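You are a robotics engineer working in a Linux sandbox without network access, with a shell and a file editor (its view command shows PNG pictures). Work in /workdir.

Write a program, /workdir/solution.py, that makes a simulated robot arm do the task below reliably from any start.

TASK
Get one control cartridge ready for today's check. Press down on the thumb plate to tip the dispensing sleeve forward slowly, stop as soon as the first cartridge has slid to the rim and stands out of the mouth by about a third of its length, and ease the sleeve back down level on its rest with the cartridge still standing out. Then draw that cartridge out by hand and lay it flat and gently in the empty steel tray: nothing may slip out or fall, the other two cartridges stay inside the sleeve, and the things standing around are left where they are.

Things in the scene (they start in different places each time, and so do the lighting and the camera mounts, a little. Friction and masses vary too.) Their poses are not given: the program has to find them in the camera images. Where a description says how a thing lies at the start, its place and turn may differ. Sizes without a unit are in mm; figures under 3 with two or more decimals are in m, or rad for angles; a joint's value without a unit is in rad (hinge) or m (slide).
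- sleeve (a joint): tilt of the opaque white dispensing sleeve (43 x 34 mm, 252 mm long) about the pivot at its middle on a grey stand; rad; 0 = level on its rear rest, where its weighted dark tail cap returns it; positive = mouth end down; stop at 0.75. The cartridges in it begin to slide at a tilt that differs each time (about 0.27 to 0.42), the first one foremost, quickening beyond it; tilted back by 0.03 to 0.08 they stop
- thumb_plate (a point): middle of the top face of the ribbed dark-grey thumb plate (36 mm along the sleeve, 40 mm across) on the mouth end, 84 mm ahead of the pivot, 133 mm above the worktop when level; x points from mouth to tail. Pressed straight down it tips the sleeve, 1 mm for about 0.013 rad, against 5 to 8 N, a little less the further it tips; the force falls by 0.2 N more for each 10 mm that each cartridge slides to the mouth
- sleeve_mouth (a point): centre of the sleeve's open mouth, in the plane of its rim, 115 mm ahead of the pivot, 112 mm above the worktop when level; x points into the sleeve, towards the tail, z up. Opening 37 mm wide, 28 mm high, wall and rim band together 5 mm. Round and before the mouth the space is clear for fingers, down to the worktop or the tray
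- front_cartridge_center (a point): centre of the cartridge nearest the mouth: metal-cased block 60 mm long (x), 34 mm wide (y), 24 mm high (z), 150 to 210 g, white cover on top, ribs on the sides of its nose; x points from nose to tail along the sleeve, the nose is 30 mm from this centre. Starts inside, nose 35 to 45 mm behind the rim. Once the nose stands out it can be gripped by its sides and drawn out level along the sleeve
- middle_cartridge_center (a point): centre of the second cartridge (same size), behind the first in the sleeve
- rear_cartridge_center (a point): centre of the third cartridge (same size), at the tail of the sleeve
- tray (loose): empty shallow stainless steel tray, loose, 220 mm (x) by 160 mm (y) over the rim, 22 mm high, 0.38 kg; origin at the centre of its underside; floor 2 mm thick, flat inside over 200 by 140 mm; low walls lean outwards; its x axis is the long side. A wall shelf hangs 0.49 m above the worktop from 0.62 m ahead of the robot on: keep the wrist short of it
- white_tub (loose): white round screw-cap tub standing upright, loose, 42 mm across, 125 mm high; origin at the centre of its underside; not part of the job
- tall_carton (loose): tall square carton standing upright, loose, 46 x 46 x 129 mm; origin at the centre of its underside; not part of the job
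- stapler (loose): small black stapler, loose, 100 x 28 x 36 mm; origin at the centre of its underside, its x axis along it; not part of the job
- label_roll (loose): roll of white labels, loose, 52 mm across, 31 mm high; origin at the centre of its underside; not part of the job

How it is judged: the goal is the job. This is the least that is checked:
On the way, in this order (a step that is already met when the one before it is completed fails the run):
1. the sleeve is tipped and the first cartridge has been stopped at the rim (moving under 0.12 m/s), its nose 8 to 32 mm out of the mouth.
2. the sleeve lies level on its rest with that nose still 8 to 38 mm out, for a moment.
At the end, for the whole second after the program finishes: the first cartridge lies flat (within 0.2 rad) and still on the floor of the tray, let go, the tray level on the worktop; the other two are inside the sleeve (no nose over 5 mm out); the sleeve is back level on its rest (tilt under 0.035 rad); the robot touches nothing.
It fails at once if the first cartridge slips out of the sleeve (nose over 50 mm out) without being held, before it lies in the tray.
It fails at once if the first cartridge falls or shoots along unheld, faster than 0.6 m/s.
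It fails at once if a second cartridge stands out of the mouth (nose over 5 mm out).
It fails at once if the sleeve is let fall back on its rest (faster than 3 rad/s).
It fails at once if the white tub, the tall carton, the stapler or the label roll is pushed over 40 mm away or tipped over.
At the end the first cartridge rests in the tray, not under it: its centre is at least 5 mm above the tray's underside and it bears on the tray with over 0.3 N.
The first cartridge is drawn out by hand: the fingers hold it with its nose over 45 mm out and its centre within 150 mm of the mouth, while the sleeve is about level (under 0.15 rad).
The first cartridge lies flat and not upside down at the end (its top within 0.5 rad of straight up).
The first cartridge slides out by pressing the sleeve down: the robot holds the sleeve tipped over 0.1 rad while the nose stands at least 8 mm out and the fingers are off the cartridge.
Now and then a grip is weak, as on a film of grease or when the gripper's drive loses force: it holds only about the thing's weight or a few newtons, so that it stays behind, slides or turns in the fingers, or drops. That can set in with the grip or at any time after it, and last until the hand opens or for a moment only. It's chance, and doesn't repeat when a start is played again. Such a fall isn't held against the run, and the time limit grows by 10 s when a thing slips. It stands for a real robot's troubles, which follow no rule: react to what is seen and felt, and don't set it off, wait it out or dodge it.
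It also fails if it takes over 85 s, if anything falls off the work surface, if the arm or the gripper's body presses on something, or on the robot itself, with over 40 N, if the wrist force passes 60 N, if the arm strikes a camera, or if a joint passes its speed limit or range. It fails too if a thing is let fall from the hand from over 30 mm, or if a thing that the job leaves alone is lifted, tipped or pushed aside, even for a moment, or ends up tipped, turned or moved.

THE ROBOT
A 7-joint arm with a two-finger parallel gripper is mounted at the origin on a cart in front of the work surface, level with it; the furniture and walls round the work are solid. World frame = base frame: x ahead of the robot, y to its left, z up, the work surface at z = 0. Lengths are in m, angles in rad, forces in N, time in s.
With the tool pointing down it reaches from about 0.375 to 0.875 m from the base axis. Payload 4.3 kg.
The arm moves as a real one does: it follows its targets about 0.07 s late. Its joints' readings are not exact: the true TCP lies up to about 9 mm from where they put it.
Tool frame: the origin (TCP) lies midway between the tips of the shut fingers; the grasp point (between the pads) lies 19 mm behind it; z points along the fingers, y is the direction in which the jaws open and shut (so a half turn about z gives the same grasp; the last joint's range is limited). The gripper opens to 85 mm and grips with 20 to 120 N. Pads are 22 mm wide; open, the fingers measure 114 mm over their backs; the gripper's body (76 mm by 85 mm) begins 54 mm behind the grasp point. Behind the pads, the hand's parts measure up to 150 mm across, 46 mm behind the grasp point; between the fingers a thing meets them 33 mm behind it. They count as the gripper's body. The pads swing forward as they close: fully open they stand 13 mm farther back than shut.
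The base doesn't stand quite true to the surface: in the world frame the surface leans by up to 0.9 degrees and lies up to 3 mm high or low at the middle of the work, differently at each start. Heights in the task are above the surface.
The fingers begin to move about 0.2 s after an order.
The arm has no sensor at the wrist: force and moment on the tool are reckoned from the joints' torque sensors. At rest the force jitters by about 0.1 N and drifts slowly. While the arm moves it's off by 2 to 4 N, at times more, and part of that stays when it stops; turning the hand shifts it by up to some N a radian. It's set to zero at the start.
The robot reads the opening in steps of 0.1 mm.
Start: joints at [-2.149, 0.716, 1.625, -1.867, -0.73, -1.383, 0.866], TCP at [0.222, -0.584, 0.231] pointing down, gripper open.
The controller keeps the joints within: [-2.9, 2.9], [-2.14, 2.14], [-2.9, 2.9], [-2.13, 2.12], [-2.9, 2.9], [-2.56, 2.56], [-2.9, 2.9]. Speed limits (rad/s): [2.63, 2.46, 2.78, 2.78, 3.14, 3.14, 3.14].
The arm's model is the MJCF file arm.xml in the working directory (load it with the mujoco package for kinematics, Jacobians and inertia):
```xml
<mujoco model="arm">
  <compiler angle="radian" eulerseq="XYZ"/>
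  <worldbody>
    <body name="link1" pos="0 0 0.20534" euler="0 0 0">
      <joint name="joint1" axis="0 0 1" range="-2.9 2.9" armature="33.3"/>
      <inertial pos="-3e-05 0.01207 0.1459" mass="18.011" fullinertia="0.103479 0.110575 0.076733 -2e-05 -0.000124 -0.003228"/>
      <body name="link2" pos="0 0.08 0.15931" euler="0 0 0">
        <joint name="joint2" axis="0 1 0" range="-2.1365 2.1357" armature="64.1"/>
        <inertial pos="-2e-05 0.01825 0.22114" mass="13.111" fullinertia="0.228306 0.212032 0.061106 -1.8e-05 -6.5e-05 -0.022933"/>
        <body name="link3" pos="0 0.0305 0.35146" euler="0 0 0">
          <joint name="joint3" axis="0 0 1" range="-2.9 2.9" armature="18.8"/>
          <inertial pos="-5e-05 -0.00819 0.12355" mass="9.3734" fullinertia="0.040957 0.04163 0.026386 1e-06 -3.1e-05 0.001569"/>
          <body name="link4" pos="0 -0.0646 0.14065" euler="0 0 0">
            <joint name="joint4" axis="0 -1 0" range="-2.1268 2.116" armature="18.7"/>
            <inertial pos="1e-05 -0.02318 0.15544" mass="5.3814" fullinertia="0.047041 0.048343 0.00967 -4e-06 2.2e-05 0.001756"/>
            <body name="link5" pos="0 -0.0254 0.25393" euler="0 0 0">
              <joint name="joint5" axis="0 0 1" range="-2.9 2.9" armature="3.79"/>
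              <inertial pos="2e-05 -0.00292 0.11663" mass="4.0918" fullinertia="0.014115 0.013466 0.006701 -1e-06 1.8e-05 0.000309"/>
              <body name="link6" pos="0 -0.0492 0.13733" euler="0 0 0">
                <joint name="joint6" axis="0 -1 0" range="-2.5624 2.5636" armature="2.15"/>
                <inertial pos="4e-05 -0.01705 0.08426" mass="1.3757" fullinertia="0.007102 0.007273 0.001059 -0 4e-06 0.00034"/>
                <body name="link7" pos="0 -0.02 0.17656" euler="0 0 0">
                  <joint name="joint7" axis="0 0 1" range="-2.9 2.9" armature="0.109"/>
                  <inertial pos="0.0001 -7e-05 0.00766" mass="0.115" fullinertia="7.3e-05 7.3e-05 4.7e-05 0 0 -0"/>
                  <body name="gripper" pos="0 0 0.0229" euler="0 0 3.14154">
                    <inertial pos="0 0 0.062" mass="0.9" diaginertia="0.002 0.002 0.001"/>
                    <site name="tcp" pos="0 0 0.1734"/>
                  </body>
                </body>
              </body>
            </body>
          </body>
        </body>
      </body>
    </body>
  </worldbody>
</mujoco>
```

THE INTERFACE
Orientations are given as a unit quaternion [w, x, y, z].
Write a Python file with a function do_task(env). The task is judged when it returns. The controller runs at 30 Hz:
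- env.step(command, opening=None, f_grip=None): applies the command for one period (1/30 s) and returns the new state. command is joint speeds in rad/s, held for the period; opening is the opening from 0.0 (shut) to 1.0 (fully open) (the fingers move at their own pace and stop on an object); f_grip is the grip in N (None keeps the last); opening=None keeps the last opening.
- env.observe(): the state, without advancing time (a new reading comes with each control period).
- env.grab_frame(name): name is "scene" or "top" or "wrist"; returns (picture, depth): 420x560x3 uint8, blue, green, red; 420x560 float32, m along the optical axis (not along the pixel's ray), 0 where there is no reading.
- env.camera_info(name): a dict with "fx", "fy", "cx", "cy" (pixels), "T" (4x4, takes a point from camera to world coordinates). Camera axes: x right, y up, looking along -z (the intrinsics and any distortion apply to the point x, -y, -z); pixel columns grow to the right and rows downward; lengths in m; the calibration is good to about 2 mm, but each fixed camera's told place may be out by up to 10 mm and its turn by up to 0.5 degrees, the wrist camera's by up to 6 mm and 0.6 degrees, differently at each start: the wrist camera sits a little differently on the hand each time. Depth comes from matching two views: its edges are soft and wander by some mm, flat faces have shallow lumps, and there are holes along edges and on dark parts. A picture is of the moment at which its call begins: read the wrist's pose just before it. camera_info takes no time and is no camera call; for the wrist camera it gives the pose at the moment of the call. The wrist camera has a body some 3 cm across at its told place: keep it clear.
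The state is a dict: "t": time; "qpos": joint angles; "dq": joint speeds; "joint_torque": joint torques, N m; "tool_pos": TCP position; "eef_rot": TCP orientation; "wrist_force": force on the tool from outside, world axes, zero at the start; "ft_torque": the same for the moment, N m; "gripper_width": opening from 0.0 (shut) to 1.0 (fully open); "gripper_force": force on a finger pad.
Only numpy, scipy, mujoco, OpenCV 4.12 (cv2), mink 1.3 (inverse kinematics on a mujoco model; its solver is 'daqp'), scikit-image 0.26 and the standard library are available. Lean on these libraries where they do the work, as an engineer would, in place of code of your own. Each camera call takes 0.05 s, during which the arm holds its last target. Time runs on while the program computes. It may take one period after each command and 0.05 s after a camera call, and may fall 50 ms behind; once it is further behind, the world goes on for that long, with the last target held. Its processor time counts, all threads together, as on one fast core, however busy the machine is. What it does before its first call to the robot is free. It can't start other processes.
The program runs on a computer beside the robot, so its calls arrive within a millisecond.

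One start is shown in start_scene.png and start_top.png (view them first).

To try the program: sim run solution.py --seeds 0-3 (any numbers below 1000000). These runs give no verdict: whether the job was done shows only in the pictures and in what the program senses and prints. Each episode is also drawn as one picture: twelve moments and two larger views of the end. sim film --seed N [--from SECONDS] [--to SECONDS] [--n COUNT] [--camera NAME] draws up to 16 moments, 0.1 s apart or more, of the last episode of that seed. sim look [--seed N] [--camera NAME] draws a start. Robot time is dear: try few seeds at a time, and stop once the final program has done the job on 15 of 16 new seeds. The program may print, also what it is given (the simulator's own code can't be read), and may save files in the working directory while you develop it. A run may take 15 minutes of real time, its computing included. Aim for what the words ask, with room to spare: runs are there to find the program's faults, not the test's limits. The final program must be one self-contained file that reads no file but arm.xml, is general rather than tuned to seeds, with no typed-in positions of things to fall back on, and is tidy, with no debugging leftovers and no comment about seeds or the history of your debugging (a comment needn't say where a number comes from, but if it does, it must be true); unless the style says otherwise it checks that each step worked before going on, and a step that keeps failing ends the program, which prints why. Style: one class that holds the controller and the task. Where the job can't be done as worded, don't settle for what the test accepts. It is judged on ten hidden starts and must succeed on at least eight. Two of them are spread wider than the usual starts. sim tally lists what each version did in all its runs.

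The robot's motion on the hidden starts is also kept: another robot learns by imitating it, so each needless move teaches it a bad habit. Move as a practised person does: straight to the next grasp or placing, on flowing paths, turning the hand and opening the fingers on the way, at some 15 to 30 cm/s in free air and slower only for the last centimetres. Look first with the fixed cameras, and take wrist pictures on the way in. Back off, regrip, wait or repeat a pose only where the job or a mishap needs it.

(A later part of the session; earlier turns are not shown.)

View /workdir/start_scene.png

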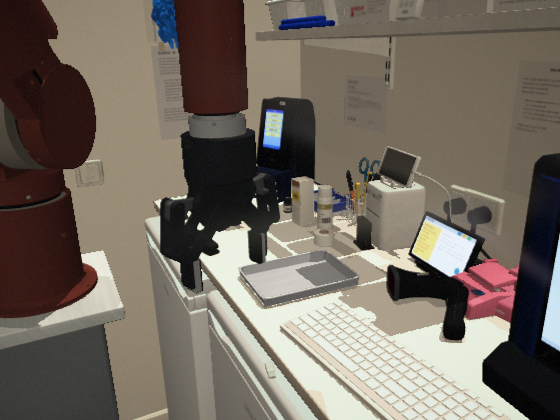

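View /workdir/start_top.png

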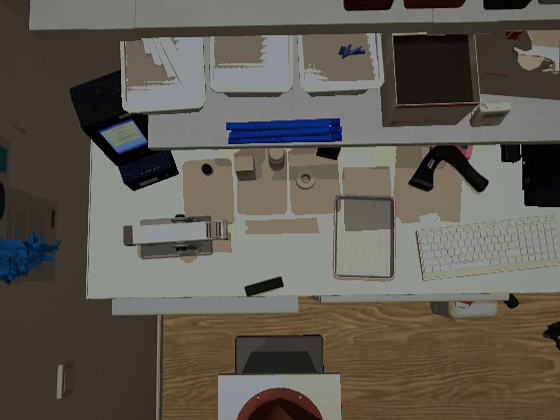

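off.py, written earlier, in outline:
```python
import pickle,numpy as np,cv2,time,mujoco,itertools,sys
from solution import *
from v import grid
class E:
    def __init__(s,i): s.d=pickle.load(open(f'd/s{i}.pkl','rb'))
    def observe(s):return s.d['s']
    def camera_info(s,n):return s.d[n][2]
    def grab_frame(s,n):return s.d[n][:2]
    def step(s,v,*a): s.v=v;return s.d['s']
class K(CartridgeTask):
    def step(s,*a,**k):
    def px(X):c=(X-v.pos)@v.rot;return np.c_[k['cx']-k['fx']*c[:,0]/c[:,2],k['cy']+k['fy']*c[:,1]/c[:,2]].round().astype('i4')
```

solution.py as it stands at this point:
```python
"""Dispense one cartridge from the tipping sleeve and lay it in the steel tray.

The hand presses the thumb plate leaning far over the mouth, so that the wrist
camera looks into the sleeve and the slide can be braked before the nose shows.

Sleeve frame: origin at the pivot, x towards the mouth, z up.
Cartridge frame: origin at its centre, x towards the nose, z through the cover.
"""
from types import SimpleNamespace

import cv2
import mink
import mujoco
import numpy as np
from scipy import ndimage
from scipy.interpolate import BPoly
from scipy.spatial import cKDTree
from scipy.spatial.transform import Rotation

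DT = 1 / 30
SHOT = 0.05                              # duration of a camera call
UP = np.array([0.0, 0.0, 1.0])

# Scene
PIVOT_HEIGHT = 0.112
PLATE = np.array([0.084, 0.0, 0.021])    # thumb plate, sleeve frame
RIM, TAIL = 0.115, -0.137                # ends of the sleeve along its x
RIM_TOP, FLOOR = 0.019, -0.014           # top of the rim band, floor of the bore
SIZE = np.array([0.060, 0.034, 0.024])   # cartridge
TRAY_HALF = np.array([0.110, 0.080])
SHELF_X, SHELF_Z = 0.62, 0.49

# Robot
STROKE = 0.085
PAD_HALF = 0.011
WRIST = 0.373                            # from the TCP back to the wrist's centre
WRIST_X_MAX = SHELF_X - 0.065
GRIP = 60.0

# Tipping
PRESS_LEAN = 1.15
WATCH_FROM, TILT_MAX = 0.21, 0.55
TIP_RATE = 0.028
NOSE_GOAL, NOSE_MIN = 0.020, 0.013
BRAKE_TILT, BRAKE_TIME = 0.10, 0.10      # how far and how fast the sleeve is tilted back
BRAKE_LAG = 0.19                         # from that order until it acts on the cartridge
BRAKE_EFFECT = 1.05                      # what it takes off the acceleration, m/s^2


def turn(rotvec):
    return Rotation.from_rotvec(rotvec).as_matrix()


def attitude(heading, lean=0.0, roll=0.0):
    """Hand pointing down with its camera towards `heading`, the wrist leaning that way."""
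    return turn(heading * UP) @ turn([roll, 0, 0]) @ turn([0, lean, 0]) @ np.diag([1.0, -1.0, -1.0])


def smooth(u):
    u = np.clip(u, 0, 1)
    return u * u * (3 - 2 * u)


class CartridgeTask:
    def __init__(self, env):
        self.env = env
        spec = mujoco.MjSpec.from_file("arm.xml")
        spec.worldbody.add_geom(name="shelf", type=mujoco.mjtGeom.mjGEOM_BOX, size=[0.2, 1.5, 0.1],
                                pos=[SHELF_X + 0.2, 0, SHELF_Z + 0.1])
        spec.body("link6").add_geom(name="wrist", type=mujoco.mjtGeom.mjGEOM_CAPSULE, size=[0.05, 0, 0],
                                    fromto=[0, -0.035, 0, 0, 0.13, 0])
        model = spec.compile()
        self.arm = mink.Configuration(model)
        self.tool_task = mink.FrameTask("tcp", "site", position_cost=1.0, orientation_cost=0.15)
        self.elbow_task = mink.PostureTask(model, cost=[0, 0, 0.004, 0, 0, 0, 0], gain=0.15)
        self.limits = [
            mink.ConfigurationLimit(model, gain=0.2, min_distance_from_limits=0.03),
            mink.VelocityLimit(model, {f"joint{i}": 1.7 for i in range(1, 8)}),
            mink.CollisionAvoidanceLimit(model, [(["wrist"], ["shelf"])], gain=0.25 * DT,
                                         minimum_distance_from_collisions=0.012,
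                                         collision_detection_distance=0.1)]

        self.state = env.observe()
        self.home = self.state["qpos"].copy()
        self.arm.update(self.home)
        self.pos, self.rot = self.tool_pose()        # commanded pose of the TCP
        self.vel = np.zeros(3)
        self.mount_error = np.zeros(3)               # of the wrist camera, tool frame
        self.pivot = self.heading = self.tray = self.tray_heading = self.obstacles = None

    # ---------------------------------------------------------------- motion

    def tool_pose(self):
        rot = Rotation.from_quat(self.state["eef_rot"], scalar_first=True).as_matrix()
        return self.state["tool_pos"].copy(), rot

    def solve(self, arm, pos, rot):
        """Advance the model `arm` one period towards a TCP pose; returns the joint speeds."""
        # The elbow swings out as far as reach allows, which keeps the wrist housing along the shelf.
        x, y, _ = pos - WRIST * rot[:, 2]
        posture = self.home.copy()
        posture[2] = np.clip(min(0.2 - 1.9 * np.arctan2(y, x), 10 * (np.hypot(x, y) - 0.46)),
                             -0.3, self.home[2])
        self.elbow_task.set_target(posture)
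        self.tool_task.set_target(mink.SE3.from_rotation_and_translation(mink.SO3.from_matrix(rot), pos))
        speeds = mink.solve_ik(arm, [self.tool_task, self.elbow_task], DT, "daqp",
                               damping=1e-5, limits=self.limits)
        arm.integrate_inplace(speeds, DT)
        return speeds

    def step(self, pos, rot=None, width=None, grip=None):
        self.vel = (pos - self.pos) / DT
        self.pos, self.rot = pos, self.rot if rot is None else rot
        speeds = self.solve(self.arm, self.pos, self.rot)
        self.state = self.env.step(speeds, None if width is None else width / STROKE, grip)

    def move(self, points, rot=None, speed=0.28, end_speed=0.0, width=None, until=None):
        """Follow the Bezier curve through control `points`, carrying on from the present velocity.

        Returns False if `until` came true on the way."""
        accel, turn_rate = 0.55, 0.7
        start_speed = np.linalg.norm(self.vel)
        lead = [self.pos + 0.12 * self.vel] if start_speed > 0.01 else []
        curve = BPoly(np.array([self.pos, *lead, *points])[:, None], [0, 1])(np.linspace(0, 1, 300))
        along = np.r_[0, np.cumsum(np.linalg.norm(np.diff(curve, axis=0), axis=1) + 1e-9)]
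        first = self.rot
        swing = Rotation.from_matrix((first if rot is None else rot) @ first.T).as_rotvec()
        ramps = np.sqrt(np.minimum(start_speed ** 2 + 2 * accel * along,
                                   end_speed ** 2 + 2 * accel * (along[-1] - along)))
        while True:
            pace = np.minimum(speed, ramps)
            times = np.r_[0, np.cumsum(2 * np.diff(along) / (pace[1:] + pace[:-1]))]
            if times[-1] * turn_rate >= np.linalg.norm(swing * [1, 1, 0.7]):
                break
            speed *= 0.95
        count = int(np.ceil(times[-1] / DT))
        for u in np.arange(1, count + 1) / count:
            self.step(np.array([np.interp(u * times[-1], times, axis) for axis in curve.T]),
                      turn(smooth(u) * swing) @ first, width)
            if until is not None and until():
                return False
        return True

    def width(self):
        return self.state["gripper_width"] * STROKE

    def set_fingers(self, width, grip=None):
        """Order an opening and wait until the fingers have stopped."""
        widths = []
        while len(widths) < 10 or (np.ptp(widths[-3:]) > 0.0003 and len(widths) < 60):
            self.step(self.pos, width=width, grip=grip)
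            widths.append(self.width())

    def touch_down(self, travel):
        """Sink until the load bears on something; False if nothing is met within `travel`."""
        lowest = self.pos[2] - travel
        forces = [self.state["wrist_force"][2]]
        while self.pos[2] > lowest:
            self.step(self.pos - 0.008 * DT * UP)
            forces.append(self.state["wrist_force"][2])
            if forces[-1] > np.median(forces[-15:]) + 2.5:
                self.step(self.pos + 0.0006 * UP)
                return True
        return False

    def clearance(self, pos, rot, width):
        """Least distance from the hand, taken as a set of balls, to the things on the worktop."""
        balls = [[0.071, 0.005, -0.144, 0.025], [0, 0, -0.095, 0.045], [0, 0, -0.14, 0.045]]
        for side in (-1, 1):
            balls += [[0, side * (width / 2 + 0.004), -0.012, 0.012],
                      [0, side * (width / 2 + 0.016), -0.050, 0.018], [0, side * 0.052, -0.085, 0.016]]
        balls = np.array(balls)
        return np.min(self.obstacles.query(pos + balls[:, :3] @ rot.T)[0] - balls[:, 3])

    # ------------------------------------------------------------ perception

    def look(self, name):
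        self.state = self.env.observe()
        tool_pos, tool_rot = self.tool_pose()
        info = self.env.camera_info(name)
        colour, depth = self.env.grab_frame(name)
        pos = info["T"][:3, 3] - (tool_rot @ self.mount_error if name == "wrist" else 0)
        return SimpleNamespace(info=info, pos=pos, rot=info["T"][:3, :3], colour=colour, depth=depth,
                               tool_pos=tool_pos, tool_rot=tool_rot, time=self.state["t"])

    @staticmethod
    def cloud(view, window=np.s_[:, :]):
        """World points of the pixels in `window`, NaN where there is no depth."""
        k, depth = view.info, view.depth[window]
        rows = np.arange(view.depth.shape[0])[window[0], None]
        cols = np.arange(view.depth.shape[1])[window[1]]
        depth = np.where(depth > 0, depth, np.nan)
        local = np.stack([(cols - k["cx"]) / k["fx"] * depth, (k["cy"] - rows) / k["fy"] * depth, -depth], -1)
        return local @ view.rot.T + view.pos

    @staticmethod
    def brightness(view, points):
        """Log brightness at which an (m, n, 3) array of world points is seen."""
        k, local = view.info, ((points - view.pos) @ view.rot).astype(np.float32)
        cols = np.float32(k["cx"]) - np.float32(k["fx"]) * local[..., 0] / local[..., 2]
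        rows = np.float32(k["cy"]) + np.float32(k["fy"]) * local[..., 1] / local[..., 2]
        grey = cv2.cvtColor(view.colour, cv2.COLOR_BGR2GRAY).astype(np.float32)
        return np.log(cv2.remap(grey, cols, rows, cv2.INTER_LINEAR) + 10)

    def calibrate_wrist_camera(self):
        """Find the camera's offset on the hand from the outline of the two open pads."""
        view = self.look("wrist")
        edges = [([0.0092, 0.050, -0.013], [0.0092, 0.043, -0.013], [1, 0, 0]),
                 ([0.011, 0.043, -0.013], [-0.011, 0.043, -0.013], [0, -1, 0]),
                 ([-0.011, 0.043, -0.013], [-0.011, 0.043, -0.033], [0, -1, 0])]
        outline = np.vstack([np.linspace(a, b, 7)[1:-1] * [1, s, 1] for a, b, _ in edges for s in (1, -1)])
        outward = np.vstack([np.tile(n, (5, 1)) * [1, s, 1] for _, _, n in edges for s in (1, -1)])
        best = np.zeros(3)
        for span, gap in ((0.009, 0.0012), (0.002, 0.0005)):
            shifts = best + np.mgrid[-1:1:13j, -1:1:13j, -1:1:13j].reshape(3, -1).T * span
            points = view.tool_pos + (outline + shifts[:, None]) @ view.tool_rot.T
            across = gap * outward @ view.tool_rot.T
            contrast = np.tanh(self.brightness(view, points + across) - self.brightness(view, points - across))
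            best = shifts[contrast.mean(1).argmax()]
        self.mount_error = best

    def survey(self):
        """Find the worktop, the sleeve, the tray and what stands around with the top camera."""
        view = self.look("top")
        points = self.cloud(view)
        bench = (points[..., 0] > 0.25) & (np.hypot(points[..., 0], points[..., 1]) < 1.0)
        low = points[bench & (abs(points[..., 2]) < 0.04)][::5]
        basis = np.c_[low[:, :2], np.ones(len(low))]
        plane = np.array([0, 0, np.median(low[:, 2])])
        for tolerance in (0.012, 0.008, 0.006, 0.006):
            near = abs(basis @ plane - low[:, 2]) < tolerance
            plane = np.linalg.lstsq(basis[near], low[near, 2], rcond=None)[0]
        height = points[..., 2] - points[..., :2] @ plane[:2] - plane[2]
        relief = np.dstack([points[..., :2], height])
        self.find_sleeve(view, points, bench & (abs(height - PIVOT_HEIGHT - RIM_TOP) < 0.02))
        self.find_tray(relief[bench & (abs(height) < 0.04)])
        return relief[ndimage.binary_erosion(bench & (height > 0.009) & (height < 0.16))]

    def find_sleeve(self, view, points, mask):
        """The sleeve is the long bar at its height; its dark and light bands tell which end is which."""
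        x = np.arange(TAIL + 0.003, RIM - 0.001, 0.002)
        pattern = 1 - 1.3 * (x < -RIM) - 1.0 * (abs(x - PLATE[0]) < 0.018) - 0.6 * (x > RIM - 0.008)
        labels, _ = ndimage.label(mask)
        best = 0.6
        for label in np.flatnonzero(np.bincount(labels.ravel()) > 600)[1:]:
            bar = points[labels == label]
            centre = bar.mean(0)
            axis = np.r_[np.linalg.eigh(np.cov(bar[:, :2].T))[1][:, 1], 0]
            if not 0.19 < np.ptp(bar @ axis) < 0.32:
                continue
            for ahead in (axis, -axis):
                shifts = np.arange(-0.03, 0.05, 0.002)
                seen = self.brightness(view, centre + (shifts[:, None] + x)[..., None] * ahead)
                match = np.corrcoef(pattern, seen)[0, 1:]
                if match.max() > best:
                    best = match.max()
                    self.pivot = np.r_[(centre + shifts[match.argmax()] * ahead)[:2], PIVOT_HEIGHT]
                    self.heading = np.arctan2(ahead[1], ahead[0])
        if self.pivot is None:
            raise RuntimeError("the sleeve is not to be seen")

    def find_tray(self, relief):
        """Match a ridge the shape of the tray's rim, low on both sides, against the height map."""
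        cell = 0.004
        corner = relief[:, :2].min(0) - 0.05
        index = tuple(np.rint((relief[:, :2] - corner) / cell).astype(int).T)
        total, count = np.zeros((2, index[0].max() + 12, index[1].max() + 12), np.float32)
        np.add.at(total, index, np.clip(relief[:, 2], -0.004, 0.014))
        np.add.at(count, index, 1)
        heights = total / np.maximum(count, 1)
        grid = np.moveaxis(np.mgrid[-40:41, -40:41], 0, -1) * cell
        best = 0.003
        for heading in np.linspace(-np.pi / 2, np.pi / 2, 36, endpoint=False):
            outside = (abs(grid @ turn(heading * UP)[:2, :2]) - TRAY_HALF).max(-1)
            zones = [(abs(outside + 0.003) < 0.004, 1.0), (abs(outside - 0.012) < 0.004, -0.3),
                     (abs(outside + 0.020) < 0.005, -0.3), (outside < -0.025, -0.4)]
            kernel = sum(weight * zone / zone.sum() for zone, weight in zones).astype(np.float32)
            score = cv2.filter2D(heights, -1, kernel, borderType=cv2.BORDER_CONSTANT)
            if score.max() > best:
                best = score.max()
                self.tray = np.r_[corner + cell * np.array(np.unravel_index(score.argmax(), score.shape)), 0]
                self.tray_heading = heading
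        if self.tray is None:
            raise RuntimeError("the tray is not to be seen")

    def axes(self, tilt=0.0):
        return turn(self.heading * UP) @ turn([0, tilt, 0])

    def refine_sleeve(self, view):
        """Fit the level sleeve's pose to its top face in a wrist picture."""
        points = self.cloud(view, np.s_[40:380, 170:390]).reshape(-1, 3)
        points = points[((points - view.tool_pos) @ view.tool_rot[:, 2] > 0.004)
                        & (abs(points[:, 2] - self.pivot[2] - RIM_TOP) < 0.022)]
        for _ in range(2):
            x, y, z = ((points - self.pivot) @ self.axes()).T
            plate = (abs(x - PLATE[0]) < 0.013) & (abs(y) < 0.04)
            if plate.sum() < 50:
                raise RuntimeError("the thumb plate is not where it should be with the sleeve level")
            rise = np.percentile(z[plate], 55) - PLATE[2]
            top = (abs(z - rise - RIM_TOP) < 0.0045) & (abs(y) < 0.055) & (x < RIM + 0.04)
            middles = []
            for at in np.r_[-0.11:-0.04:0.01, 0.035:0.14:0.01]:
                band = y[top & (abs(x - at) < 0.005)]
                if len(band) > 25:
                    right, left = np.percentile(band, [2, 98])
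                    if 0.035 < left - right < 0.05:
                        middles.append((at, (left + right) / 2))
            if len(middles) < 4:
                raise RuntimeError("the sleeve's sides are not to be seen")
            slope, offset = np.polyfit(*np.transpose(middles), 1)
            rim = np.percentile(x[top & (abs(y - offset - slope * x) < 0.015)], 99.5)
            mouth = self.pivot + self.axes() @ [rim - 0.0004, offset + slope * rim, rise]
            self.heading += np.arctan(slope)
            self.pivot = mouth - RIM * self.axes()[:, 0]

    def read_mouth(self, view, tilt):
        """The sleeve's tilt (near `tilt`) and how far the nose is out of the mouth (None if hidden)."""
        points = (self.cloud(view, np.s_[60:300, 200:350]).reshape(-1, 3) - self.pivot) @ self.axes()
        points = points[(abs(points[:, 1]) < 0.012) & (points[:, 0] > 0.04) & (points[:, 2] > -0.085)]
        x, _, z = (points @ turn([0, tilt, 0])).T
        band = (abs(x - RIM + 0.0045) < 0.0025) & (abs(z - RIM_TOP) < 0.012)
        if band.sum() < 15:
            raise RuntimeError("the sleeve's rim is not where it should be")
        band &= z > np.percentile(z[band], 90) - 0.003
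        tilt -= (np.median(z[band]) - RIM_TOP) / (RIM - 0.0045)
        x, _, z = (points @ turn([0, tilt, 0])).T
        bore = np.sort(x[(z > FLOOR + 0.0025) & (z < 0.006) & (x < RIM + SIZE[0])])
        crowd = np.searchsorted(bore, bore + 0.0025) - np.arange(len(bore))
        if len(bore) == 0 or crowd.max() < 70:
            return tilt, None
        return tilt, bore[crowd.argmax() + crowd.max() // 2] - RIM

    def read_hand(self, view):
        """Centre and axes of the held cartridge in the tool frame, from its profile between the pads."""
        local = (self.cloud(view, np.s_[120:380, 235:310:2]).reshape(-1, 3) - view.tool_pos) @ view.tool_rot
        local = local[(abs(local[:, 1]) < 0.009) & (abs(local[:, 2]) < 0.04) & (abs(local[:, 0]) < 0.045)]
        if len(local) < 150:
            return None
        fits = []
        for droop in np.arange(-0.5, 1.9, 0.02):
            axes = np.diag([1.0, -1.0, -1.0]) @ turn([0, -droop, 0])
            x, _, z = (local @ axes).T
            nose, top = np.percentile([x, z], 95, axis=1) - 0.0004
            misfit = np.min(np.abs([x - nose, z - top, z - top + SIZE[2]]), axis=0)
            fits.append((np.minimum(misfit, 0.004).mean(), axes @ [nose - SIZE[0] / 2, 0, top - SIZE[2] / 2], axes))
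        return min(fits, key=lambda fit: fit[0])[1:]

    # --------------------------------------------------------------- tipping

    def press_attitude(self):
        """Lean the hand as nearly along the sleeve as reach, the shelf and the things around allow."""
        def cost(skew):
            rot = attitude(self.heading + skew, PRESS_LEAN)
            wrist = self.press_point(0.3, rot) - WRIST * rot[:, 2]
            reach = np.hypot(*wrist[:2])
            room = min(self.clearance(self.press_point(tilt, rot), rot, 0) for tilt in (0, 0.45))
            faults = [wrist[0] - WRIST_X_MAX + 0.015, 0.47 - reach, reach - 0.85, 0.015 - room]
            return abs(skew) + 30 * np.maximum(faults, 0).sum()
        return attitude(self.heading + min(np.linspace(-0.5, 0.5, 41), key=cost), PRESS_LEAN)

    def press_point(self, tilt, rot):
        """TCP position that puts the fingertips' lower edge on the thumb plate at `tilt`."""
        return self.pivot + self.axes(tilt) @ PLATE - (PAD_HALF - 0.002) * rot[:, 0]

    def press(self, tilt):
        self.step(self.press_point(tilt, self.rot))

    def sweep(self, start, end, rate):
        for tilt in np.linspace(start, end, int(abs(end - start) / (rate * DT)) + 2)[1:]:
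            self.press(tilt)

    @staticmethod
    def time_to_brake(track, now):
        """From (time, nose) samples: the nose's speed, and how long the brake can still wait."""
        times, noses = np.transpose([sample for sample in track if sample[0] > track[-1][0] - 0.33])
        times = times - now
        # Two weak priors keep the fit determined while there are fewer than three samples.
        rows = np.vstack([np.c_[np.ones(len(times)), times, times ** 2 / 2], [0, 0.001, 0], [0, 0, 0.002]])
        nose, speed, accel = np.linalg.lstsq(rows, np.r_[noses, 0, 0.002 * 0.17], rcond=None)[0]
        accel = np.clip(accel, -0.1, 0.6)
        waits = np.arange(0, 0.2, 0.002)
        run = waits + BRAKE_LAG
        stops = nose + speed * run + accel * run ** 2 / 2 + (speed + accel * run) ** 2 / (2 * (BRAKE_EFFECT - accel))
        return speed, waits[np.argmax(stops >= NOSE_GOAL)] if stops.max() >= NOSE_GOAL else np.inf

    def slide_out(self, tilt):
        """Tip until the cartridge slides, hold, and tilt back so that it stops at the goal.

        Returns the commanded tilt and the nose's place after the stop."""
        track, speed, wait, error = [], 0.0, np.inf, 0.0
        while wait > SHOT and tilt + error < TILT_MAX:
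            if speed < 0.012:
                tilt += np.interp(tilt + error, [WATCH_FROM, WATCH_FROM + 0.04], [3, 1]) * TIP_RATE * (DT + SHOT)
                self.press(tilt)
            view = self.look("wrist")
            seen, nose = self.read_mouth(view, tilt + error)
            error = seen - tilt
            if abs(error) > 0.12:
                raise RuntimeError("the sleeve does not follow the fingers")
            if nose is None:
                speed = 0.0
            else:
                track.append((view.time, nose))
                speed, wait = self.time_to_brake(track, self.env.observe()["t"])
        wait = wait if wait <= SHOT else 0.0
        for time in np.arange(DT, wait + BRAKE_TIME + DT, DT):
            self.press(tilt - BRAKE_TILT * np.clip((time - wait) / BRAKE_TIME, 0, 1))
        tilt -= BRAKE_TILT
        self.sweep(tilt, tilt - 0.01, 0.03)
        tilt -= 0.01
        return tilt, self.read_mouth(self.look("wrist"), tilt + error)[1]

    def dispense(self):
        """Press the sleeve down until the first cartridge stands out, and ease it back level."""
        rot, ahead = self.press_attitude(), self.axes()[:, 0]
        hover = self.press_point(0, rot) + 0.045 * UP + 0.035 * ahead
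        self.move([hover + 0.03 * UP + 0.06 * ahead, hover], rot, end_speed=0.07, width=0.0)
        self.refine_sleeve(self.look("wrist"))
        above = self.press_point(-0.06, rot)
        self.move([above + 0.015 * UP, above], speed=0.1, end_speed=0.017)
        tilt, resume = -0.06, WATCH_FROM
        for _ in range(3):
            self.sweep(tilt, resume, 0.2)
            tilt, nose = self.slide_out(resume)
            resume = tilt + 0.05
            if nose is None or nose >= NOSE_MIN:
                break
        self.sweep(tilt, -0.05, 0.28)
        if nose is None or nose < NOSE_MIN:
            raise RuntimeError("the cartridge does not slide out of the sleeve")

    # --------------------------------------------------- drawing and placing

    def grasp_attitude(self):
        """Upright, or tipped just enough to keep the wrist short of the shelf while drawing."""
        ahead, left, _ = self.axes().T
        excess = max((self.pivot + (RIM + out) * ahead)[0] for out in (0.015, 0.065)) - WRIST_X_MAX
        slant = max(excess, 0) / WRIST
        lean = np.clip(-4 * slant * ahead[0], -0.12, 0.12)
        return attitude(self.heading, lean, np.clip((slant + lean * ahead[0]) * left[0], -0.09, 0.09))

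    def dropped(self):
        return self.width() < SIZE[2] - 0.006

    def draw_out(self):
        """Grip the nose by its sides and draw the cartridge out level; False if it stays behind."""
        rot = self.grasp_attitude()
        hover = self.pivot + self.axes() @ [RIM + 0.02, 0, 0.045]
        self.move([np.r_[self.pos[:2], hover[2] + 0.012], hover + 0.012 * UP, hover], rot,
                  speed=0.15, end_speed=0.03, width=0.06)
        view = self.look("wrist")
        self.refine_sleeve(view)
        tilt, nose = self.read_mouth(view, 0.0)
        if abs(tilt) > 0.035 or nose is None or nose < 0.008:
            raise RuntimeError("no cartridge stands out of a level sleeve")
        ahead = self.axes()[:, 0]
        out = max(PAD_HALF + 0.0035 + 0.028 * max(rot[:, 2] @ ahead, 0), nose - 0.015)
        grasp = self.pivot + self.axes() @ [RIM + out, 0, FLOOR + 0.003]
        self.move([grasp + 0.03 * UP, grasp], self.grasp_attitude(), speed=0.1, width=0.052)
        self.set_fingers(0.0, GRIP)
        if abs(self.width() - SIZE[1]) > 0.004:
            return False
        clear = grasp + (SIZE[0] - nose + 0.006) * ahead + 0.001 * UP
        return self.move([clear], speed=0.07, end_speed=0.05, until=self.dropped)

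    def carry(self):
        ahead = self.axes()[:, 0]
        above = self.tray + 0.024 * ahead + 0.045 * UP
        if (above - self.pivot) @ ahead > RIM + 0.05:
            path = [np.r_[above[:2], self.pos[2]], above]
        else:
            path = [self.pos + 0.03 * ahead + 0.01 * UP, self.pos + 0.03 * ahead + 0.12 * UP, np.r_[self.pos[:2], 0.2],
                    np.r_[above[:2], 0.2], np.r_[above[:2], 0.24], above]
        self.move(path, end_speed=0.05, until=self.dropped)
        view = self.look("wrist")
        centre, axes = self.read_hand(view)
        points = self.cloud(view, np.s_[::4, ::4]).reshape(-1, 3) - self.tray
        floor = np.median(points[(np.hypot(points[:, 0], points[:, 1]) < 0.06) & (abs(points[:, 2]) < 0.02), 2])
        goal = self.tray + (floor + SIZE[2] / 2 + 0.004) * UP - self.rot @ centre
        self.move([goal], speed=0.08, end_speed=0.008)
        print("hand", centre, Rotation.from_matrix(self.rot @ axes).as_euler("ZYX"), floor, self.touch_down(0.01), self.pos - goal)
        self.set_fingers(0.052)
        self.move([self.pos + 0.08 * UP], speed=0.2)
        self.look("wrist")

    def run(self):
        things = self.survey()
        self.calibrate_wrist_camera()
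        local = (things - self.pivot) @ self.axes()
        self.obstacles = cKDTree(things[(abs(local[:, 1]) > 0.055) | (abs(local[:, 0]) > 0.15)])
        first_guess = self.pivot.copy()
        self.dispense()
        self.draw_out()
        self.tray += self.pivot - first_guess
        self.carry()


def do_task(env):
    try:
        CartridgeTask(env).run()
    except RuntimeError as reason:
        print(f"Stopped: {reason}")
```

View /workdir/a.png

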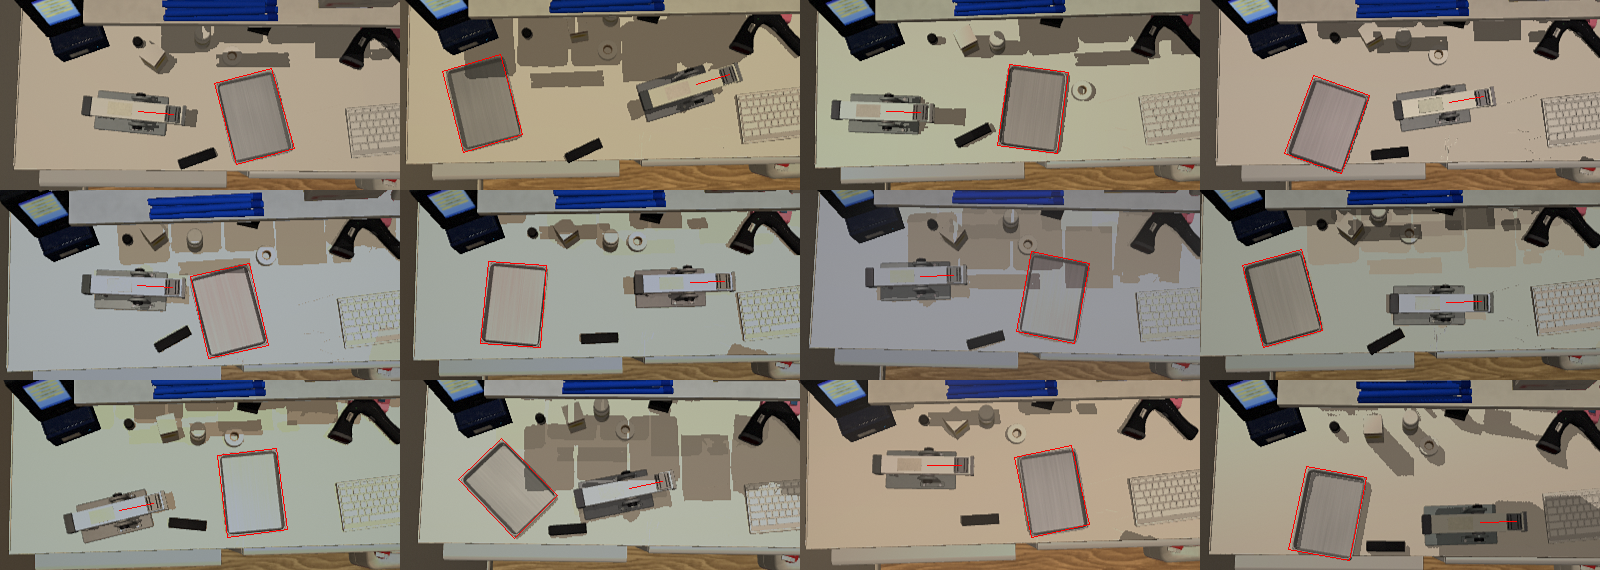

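```bash
cd /workdir; python - <<'E'
s=open('solution.py').read()
s=s.replace("""        posture[2] = np.clip(min(0.2 - 1.9 * np.arctan2(y, x), 10 * (np.hypot(x, y) - 0.46)),
                             -0.3, self.home[2])
""","""        wanted = max(arm.q[2], 0.2 - 1.9 * np.arctan2(y, x))
        reachable = 10 * (np.hypot(x, y) - 0.46) + 0.4 * max(rot[1, 2], 0)
        posture[2] = np.clip(min(wanted, reachable), -0.3, self.home[2])
""").replace("0.55, 0.7\n","0.55, 0.6\n")
s=s.replace("size=[0.2, 1.5, 0.1],\n                                pos=[SHELF_X + 0.2, 0, SHELF_Z + 0.1]","size=[0.2, 1.5, 0.1],\n                                pos=[SHELF_X + 0.2, 0, SHELF_Z + 0.1]")
open('solution.py','w').write(s)
E
cat > off2.py <<'E'
from off import *
for x,y,yaw in itertools.product((.44,.5,.53,.56),(-.15,.05,.2),(-.2,0,.15,.3)):
    s=K(E(0));s.heading=yaw-np.pi/2;a=s.axes()[:,0];s.pivot=np.array([x,y,.112])-RIM*a;s.obstacles=cKDTree([[9,9,9]]);s.limits.pop();s.L=[]
    R=s.press_attitude();h=s.press_point(0,R)+.045*UP+.035*a;s.move([h+.03*UP+.06*a,h],R);s.move([s.press_point(0,R)]);A=np.max(s.L,0);s.L=[];q=s.arm.q
    h=s.pivot+s.axes()@[RIM+.02,0,.045];s.move([np.r_[s.pos[:2],h[2]+.012],h+.012*UP,h],s.grasp_attitude());L=np.array(s.L)
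    print(x,y,yaw,A,L.max(0),(-L[::7,2]*1e3).round(),q[[2,3]],s.arm.q[[2,3]])
E
python off2.py
```

```text
0.44 -0.15 -0.2 [ 0.     0.    -0.185  0.524] [ 0.     0.001 -0.104  1.261] [197. 194. 182. 150. 120. 105. 106. 114. 118.] [ 1.57  -2.033] [ 0.287 -2.067]
0.44 -0.15 0 [ 0.     0.    -0.127  0.476] [ 0.001  0.002 -0.102  1.555] [145. 143. 143. 140. 130. 106. 103. 113. 119.] [ 1.583 -1.897] [ 0.356 -2.078]
0.44 -0.15 0.15 [ 0.     0.    -0.081  0.456] [ 0.001  0.002 -0.1    1.7  ] [105. 103. 105. 105. 100. 108. 101. 111. 119.] [ 1.59  -1.802] [ 0.392 -2.082]
0.44 -0.15 0.3 [ 0.     0.    -0.035  0.476] [ 0.001  0.005 -0.057  1.7  ] [ 62.  57.  62.  70.  71.  86. 100. 110. 119.] [ 1.547 -1.705] [ 0.421 -2.085]
0.44 0.05 -0.2 [ 0.     0.001 -0.081  0.84 ] [ 0.     0.001 -0.051  1.172] [102.  84.  58.  52.  62.  81. 106. 128. 134.] [ 0.591 -2.04 ] [-0.228 -1.981]
0.44 0.05 0 [ 0.     0.    -0.069  0.59 ] [ 0.     0.001 -0.043  1.236] [ 76.  60.  44.  46.  59.  82. 113. 129. 128.] [ 1.017 -2.074] [-0.08  -2.019]
0.44 0.05 0.15 [ 0.     0.    -0.076  0.549] [ 0.     0.001 -0.049  1.274] [ 79.  67.  52.  50.  60.  84. 116. 121. 124.] [ 1.367 -2.088] [ 0.029 -2.047]
0.44 0.05 0.3 [ 0.     0.    -0.037  0.514] [ 0.     0.001 -0.058  1.296] [ 65.  61.  63.  58.  62.  82. 103. 114. 120.] [ 1.479 -2.023] [ 0.106 -2.064]
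0.44 0.2 -0.2 [ 0.     0.    -0.025  0.752] [ 0.     0.001 -0.016  1.528] [ 73.  50.  19.  27.  61. 107. 134. 130. 128.] [ 0.559 -2.005] [-0.092 -1.934]
0.44 0.2 0 [ 0.     0.    -0.023  0.739] [ 0.     0.001 -0.014  1.36 ] [ 77.  52.  19.  24.  57. 103. 125. 124. 123.] [ 0.542 -2.016] [-0.008 -1.952]
0.44 0.2 0.15 [ 0.     0.    -0.011  0.711] [ 0.     0.001 -0.008  1.148] [ 55.  33.   9.  23.  58. 105. 113. 117. 119.] [ 0.827 -2.032] [ 0.169 -2.003]
0.44 0.2 0.3 [ 0.     0.    -0.004  0.677] [ 0.     0.001 -0.018  1.086] [ 37.  24.  19.  38.  69.  86.  99. 109. 114.] [ 1.207 -2.052] [ 0.294 -2.035]
0.5 -0.15 -0.2 [ 0.     0.    -0.135  0.504] [ 0.     0.001 -0.071  1.083] [146. 142. 138. 129. 110.  97.  86.  76.  72.] [ 1.577 -1.914] [ 0.821 -2.077]
0.5 -0.15 0 [ 0.     0.    -0.074  0.468] [ 0.     0.001 -0.066  1.198] [92. 87. 86. 83. 70. 66. 67. 67. 66.] [ 1.586 -1.759] [ 0.896 -2.086]
0.5 -0.15 0.15 [ 0.     0.    -0.034  0.459] [ 0.001  0.001 -0.043  1.29 ] [57. 49. 49. 52. 45. 46. 54. 60. 63.] [ 1.56  -1.662] [ 0.933 -2.088]
0.5 -0.15 0.3 [ 0.     0.    -0.032  0.465] [ 0.001  0.001 -0.036  1.319] [60. 52. 49. 48. 38. 39. 47. 56. 59.] [ 1.559 -1.671] [ 0.962 -2.089]
0.5 0.05 -0.2 [ 0.     0.    -0.06   0.599] [ 0.     0.001 -0.028  1.17 ] [69. 51. 30. 30. 41. 62. 87. 76. 70.] [ 0.953 -2.043] [ 0.323 -2.002]
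0.5 0.05 0 [ 0.     0.    -0.073  0.521] [ 0.     0.001 -0.057  1.051] [81. 72. 62. 57. 61. 70. 67. 65. 64.] [ 1.452 -2.074] [ 0.506 -2.048]
0.5 0.05 0.15 [ 0.     0.    -0.036  0.488] [ 0.     0.001 -0.045  1.04 ] [59. 53. 55. 54. 46. 48. 54. 58. 60.] [ 1.486 -1.992] [ 0.599 -2.068]
0.5 0.05 0.3 [ 0.     0.    -0.035  0.475] [ 0.     0.001 -0.037  1.008] [63. 56. 56. 51. 38. 40. 47. 53. 57.] [ 1.489 -2.004] [ 0.647 -2.074]
0.5 0.2 -0.2 [ 0.     0.    -0.018  0.725] [0.    0.001 0.002 1.621] [73. 45.  5.  8. 40. 83. 80. 71. 67.] [ 0.567 -1.99 ] [ 0.167 -1.868]
0.5 0.2 0 [ 0.     0.    -0.003  0.686] [0.    0.001 0.006 1.299] [42. 19. -6. 11. 44. 68. 64. 62. 60.] [ 0.949 -2.016] [ 0.5   -1.966]
0.5 0.2 0.15 [ 0.     0.    -0.004  0.654] [ 0.     0.001 -0.015  0.925] [33. 20. 17. 33. 46. 47. 51. 54. 56.] [ 1.273 -2.042] [ 0.728 -2.025]
0.5 0.2 0.3 [ 0.     0.    -0.006  0.646] [ 0.     0.001 -0.014  0.796] [35. 20. 16. 31. 40. 39. 44. 50. 53.] [ 1.272 -2.053] [ 0.775 -2.03 ]
0.53 -0.15 -0.2 [ 0.     0.    -0.109  0.502] [ 0.     0.    -0.039  0.771] [120. 116. 111. 101.  79.  64.  53.  44.  39.] [ 1.581 -1.848] [ 1.082 -2.066]
0.53 -0.15 0 [ 0.     0.    -0.047  0.468] [ 0.     0.    -0.034  0.705] [64. 57. 55. 53. 41. 35. 34. 34. 34.] [ 1.571 -1.679] [ 1.172 -2.076]
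0.53 -0.15 0.15 [ 0.     0.    -0.037  0.457] [ 0.     0.    -0.025  0.693] [60. 51. 47. 44. 31. 25. 27. 29. 30.] [ 1.566 -1.667] [ 1.215 -2.078]
0.53 -0.15 0.3 [ 0.     0.    -0.028  0.461] [ 0.     0.    -0.015  0.682] [56. 46. 40. 35. 21. 16. 19. 24. 27.] [ 1.559 -1.653] [ 1.256 -2.079]
0.53 0.05 -0.2 [ 0.     0.    -0.062  0.565] [ 0.     0.001 -0.031  1.074] [61. 45. 31. 32. 40. 59. 55. 43. 38.] [ 1.21  -2.058] [ 0.611 -2.011]
0.53 0.05 0 [ 0.     0.    -0.048  0.483] [ 0.     0.001 -0.032  0.913] [65. 59. 59. 55. 41. 36. 35. 33. 32.] [ 1.484 -2.009] [ 0.797 -2.053]
0.53 0.05 0.15 [ 0.     0.    -0.04   0.469] [ 0.     0.001 -0.025  0.856] [62. 55. 54. 48. 30. 26. 27. 28. 28.] [ 1.488 -2.   ] [ 0.852 -2.06 ]
0.53 0.05 0.3 [ 0.     0.    -0.032  0.456] [ 0.     0.    -0.014  0.806] [60. 52. 48. 40. 20. 15. 19. 23. 25.] [ 1.492 -1.989] [ 0.906 -2.066]
0.53 0.2 -0.2 [ 0.     0.    -0.013  0.708] [0.    0.001 0.012 1.601] [71. 41. -4. -2. 30. 68. 53. 42. 37.] [ 0.602 -1.983] [ 0.238 -1.812]
0.53 0.2 0 [ 0.     0.    -0.004  0.654] [ 0.     0.001 -0.003  1.136] [28. 12.  5. 22. 42. 35. 32. 30. 29.] [ 1.214 -2.03 ] [ 0.778 -1.97 ]
0.53 0.2 0.15 [ 0.     0.    -0.008  0.64 ] [ 0.     0.001 -0.01   0.941] [32. 17. 12. 27. 32. 25. 24. 25. 25.] [ 1.273 -2.045] [ 0.884 -1.991]
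0.53 0.2 0.3 [ 0.     0.    -0.005  0.623] [ 0.     0.001 -0.014  0.779] [35. 21. 16. 27. 21. 14. 16. 20. 22.] [ 1.309 -2.051] [ 0.985 -2.009]
0.56 -0.15 -0.2 [ 0.     0.    -0.082  0.498] [ 0.     0.    -0.009  0.643] [93. 86. 81. 72. 51. 35. 23. 14.  9.] [ 1.578 -1.776] [ 1.297 -2.039]
0.56 -0.15 0 [ 0.     0.    -0.042  0.474] [ 0.     0.    -0.007  0.599] [60. 51. 46. 41. 26. 15. 11.  9.  7.] [ 1.567 -1.668] [ 1.337 -2.045]
0.56 -0.15 0.15 [ 0.     0.    -0.033  0.464] [ 0.     0.    -0.011  0.585] [56. 46. 40. 35. 19. 12. 11. 13. 14.] [ 1.562 -1.655] [ 1.297 -2.065]
0.56 -0.15 0.3 [ 0.     0.    -0.031  0.464] [ 0.     0.    -0.009  0.658] [60. 50. 42. 35. 22.  9. 10. 13. 17. 19.] [ 1.562 -1.664] [ 1.216 -2.086]
0.56 0.05 -0.2 [ 0.     0.    -0.072  0.564] [ 0.     0.001 -0.007  0.873] [73. 62. 54. 52. 51. 37. 24. 13.  8.] [ 1.411 -2.067] [ 0.888 -2.013]
0.56 0.05 0 [ 0.     0.    -0.045  0.491] [ 0.     0.001 -0.005  0.767] [62. 54. 52. 46. 25. 15. 11.  7.  6.] [ 1.483 -1.998] [ 1.005 -2.042]
0.56 0.05 0.15 [ 0.     0.    -0.037  0.482] [ 0.     0.    -0.01   0.753] [60. 51. 48. 40. 18. 11. 10. 11. 12.] [ 1.488 -1.989] [ 0.978 -2.058]
0.56 0.05 0.3 [ 0.     0.    -0.036  0.488] [ 0.     0.    -0.008  0.744] [64. 55. 50. 42. 22.  8.  9. 12. 15. 16.] [ 1.491 -2.   ] [ 0.937 -2.07 ]
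0.56 0.2 -0.2 [0.    0.    0.004 0.671] [0.    0.001 0.022 1.487] [ 47.  19. -20.  -6.  27.  37.  23.  12.   7.] [ 0.884 -1.98 ] [ 0.468 -1.812]
0.56 0.2 0 [ 0.     0.    -0.005  0.632] [ 0.     0.001 -0.003  1.044] [27. 11.  5. 22. 27. 14.  9.  5.  4.] [ 1.255 -2.03 ] [ 0.857 -1.928]
0.56 0.2 0.15 [ 0.     0.    -0.007  0.618] [ 0.     0.001 -0.008  0.901] [32. 17. 14. 26. 19. 10.  8.  9.  9.] [ 1.307 -2.044] [ 0.938 -1.967]
0.56 0.2 0.3 [ 0.     0.    -0.009  0.609] [ 0.     0.001 -0.007  0.832] [34. 20. 11. 22. 22.  8.  7.  9. 12. 14.] [ 1.308 -2.055] [ 0.949 -1.977]
```

```bash
cd /workdir; sed -i 's/s.limits.pop();//' off2.py; python off2.py | grep " 0.2 " | tail -12; cat solution.py devtail.py > dev.py; sim run dev.py --seeds 1,2,3,10
```

```text
0.5 0.2 -0.2 [ 0.     0.    -0.018  0.725] [ 0.005  0.084 -0.014  1.7  ] [73. 45. 16. 18. 18. 57. 83. 74. 70.] [ 0.567 -1.99 ] [-0.201 -1.743]
0.5 0.2 0 [ 0.     0.    -0.012  0.686] [ 0.012  0.177 -0.01   1.7  ] [40. 20. 11. 11. 16. 26. 65. 68. 67.] [ 1.006 -2.033] [-0.318 -1.693]
0.5 0.2 0.15 [ 0.     0.    -0.013  0.654] [ 0.     0.001 -0.018  0.918] [35. 22. 20. 35. 46. 47. 51. 54. 56.] [ 1.296 -2.051] [ 0.729 -2.025]
0.5 0.2 0.3 [ 0.     0.    -0.013  0.646] [ 0.     0.001 -0.016  0.79 ] [37. 22. 18. 33. 40. 39. 44. 50. 53.] [ 1.29 -2.06] [ 0.776 -2.03 ]
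0.53 0.2 -0.2 [ 0.     0.    -0.014  0.708] [ 0.008  0.134 -0.012  1.7  ] [71. 41. 15. 15. 14. 17. 47. 47. 42.] [ 0.613 -1.985] [-0.343 -1.613]
0.53 0.2 0 [ 0.     0.    -0.012  0.654] [ 0.     0.001 -0.014  1.102] [30. 17. 15. 29. 42. 35. 32. 30. 29.] [ 1.24 -2.04] [ 0.796 -1.975]
0.53 0.2 0.15 [ 0.     0.    -0.013  0.64 ] [ 0.     0.001 -0.014  0.927] [33. 18. 16. 30. 32. 25. 24. 25. 25.] [ 1.284 -2.049] [ 0.891 -1.993]
0.53 0.2 0.3 [ 0.     0.    -0.013  0.623] [ 0.     0.003 -0.015  1.195] [38. 24. 19. 28. 21. 15. 17. 20. 22.] [ 1.332 -2.06 ] [ 0.914 -1.99 ]
0.56 0.2 -0.2 [ 0.     0.    -0.012  0.748] [ 0.014  0.237 -0.008  1.7  ] [39. 18. 11.  8. 17. 14. 13. 20. 15.] [ 1.024 -2.022] [-0.404 -1.514]
0.56 0.2 0 [ 0.     0.    -0.012  0.632] [ 0.     0.008 -0.012  1.7  ] [29. 16. 15. 28. 26. 15. 13. 13. 13.] [ 1.277 -2.039] [-0.252 -1.565]
0.56 0.2 0.15 [ 0.     0.    -0.013  0.618] [ 0.001  0.006 -0.012  1.7  ] [34. 20. 17. 27. 19. 14. 13. 12. 12.] [ 1.32 -2.05] [ 0.385 -1.802]
0.56 0.2 0.3 [ 0.     0.    -0.013  0.609] [ 0.001  0.011 -0.013  1.7  ] [35. 21. 15. 24. 22. 14. 13. 13. 16. 17.] [ 1.317 -2.059] [ 0.346 -1.799]
seed 1: ran (21.67 s, 0.1 s of it while the program computed)
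  peaks (forces smoothed over 0.04 s; joint_speed as a share of its limit): {'wrist_N': 23.4, 'joint_speed': 0.71}
  printed:
    refine [ 0.5307 -0.2359  0.1115] [ 2.7807 -8.1541 -0.5466] yaw 0.297 d 0.012
    slide: t 9.3 tilterr 0.010 max tilt 0.337 last noses [-32.5 -30.7 -28.7 -26.2 -23.3 -20.1 -16.7 -12.8  23.2]
    refine [ 0.5288 -0.2352  0.11  ] [-3.8141  0.046  -1.5018] yaw 0.279 d -0.017
    level: t 12.6 tilt 0.003 nose 0.024564742718818935
    hand [-0.0217  0.     -0.0119] [-1.2909  0.0106  0.0421] 0.003399240379874685 True [ 0.      0.     -0.0047]
    tag 32505 mount [-2.3333 -3.3333 -2.1667] ik [0.0006 0.0008 0.0009 0.0094 0.0036 0.0011] shelf 0.012
seed 2: stopped at 20.67 s: the force at the wrist passed 60 N (20.67 s, 0.09 s of it while the program computed)
  peaks (forces smoothed over 0.04 s; joint_speed as a share of its limit): {'wrist_N': 60.55, 'joint_speed': 0.7}
  printed:
    refine [0.4778 0.2882 0.1126] [-16.4627  -0.9457   0.6014] yaw -0.054 d 0.010
    slide: t 12.7 tilterr 0.017 max tilt 0.387 last noses [-38.8 -37.  -34.9 -32.4 -29.3 -26.  -22.2 -18.1  15.8]
    refine [0.4809 0.2828 0.1113] [-0.0691 -5.189  -1.3477] yaw -0.080 d -0.027
    level: t 16.0 tilt 0.003 nose 0.016775471839548237
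    hand [ 0.0111  0.     -0.0094] [-1.6512  0.02    0.    ] -0.0001463825044965561 True [ 0.      0.     -0.0042]
    tag 18297 mount [-4.1667  1.5    -0.6667] ik [0.0016 0.0022 0.0006 0.038  0.0191 0.0065] shelf 0.015
seed 3: ran (22.08 s, 0.12 s of it while the program computed)
  peaks (forces smoothed over 0.04 s; joint_speed as a share of its limit): {'wrist_N': 8.42, 'joint_speed': 0.47}
  printed:
    refine [ 0.4948 -0.1059  0.1081] [-6.8172 14.1935 -3.9488] yaw 0.142 d -0.001
    slide: t 10.9 tilterr 0.024 max tilt 0.377 last noses [-30.3 -28.1 -25.7 -23.2 -20.2 -16.9 -13.4  -9.5  14.6]
    refine [ 0.4934 -0.1098  0.1052] [-3.6862 -4.2121 -2.9005] yaw 0.121 d -0.020
    level: t 14.1 tilt 0.003 nose 0.013624794913986313
    hand [-0.0314  0.     -0.0091] [-1.4493 -0.      0.    ] 0.004723866994624543 True [ 0.      0.     -0.0002]
    tag 91593 mount [ 0.6667  1.1667 -4.    ] ik [0.0001 0.0001 0.0001 0.0004 0.0001 0.0002] shelf 0.030
seed 10: ran (19.19 s, 0.11 s of it while the program computed)
  peaks (forces smoothed over 0.04 s; joint_speed as a share of its limit): {'wrist_N': 7.26, 'joint_speed': 0.35}
  printed:
    refine [0.5476 0.1674 0.1115] [-7.9393  1.1372 -0.5323] yaw -0.039 d -0.004
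    slide: t 9.9 tilterr 0.024 max tilt 0.333 last noses [-41.4 -39.7 -37.4 -34.9 -31.8 -28.4 -24.5 -20.3  19.2]
    refine [0.5482 0.1617 0.1109] [-0.5407 -5.6273 -0.5638] yaw -0.049 d -0.010
    level: t 12.9 tilt 0.001 nose 0.020305669326343992
    hand [-0.0247  0.     -0.0102] [-1.62 -0.    0.  ] 0.0027297237013545195 True [ 0.      0.     -0.0002]
    tag 20610 mount [-3.5 -3.   1. ] ik [0.0001 0.0001 0.0003 0.0006 0.0001 0.0002] shelf 0.019
seed 1 drawn, picture: /workdir/pics/film_20_1.png
seed 2 drawn, picture: /workdir/pics/film_20_2.png
seed 3 drawn, picture: /workdir/pics/film_20_3.png
seed 10 drawn, picture: /workdir/pics/film_20_10.png
4 run
```

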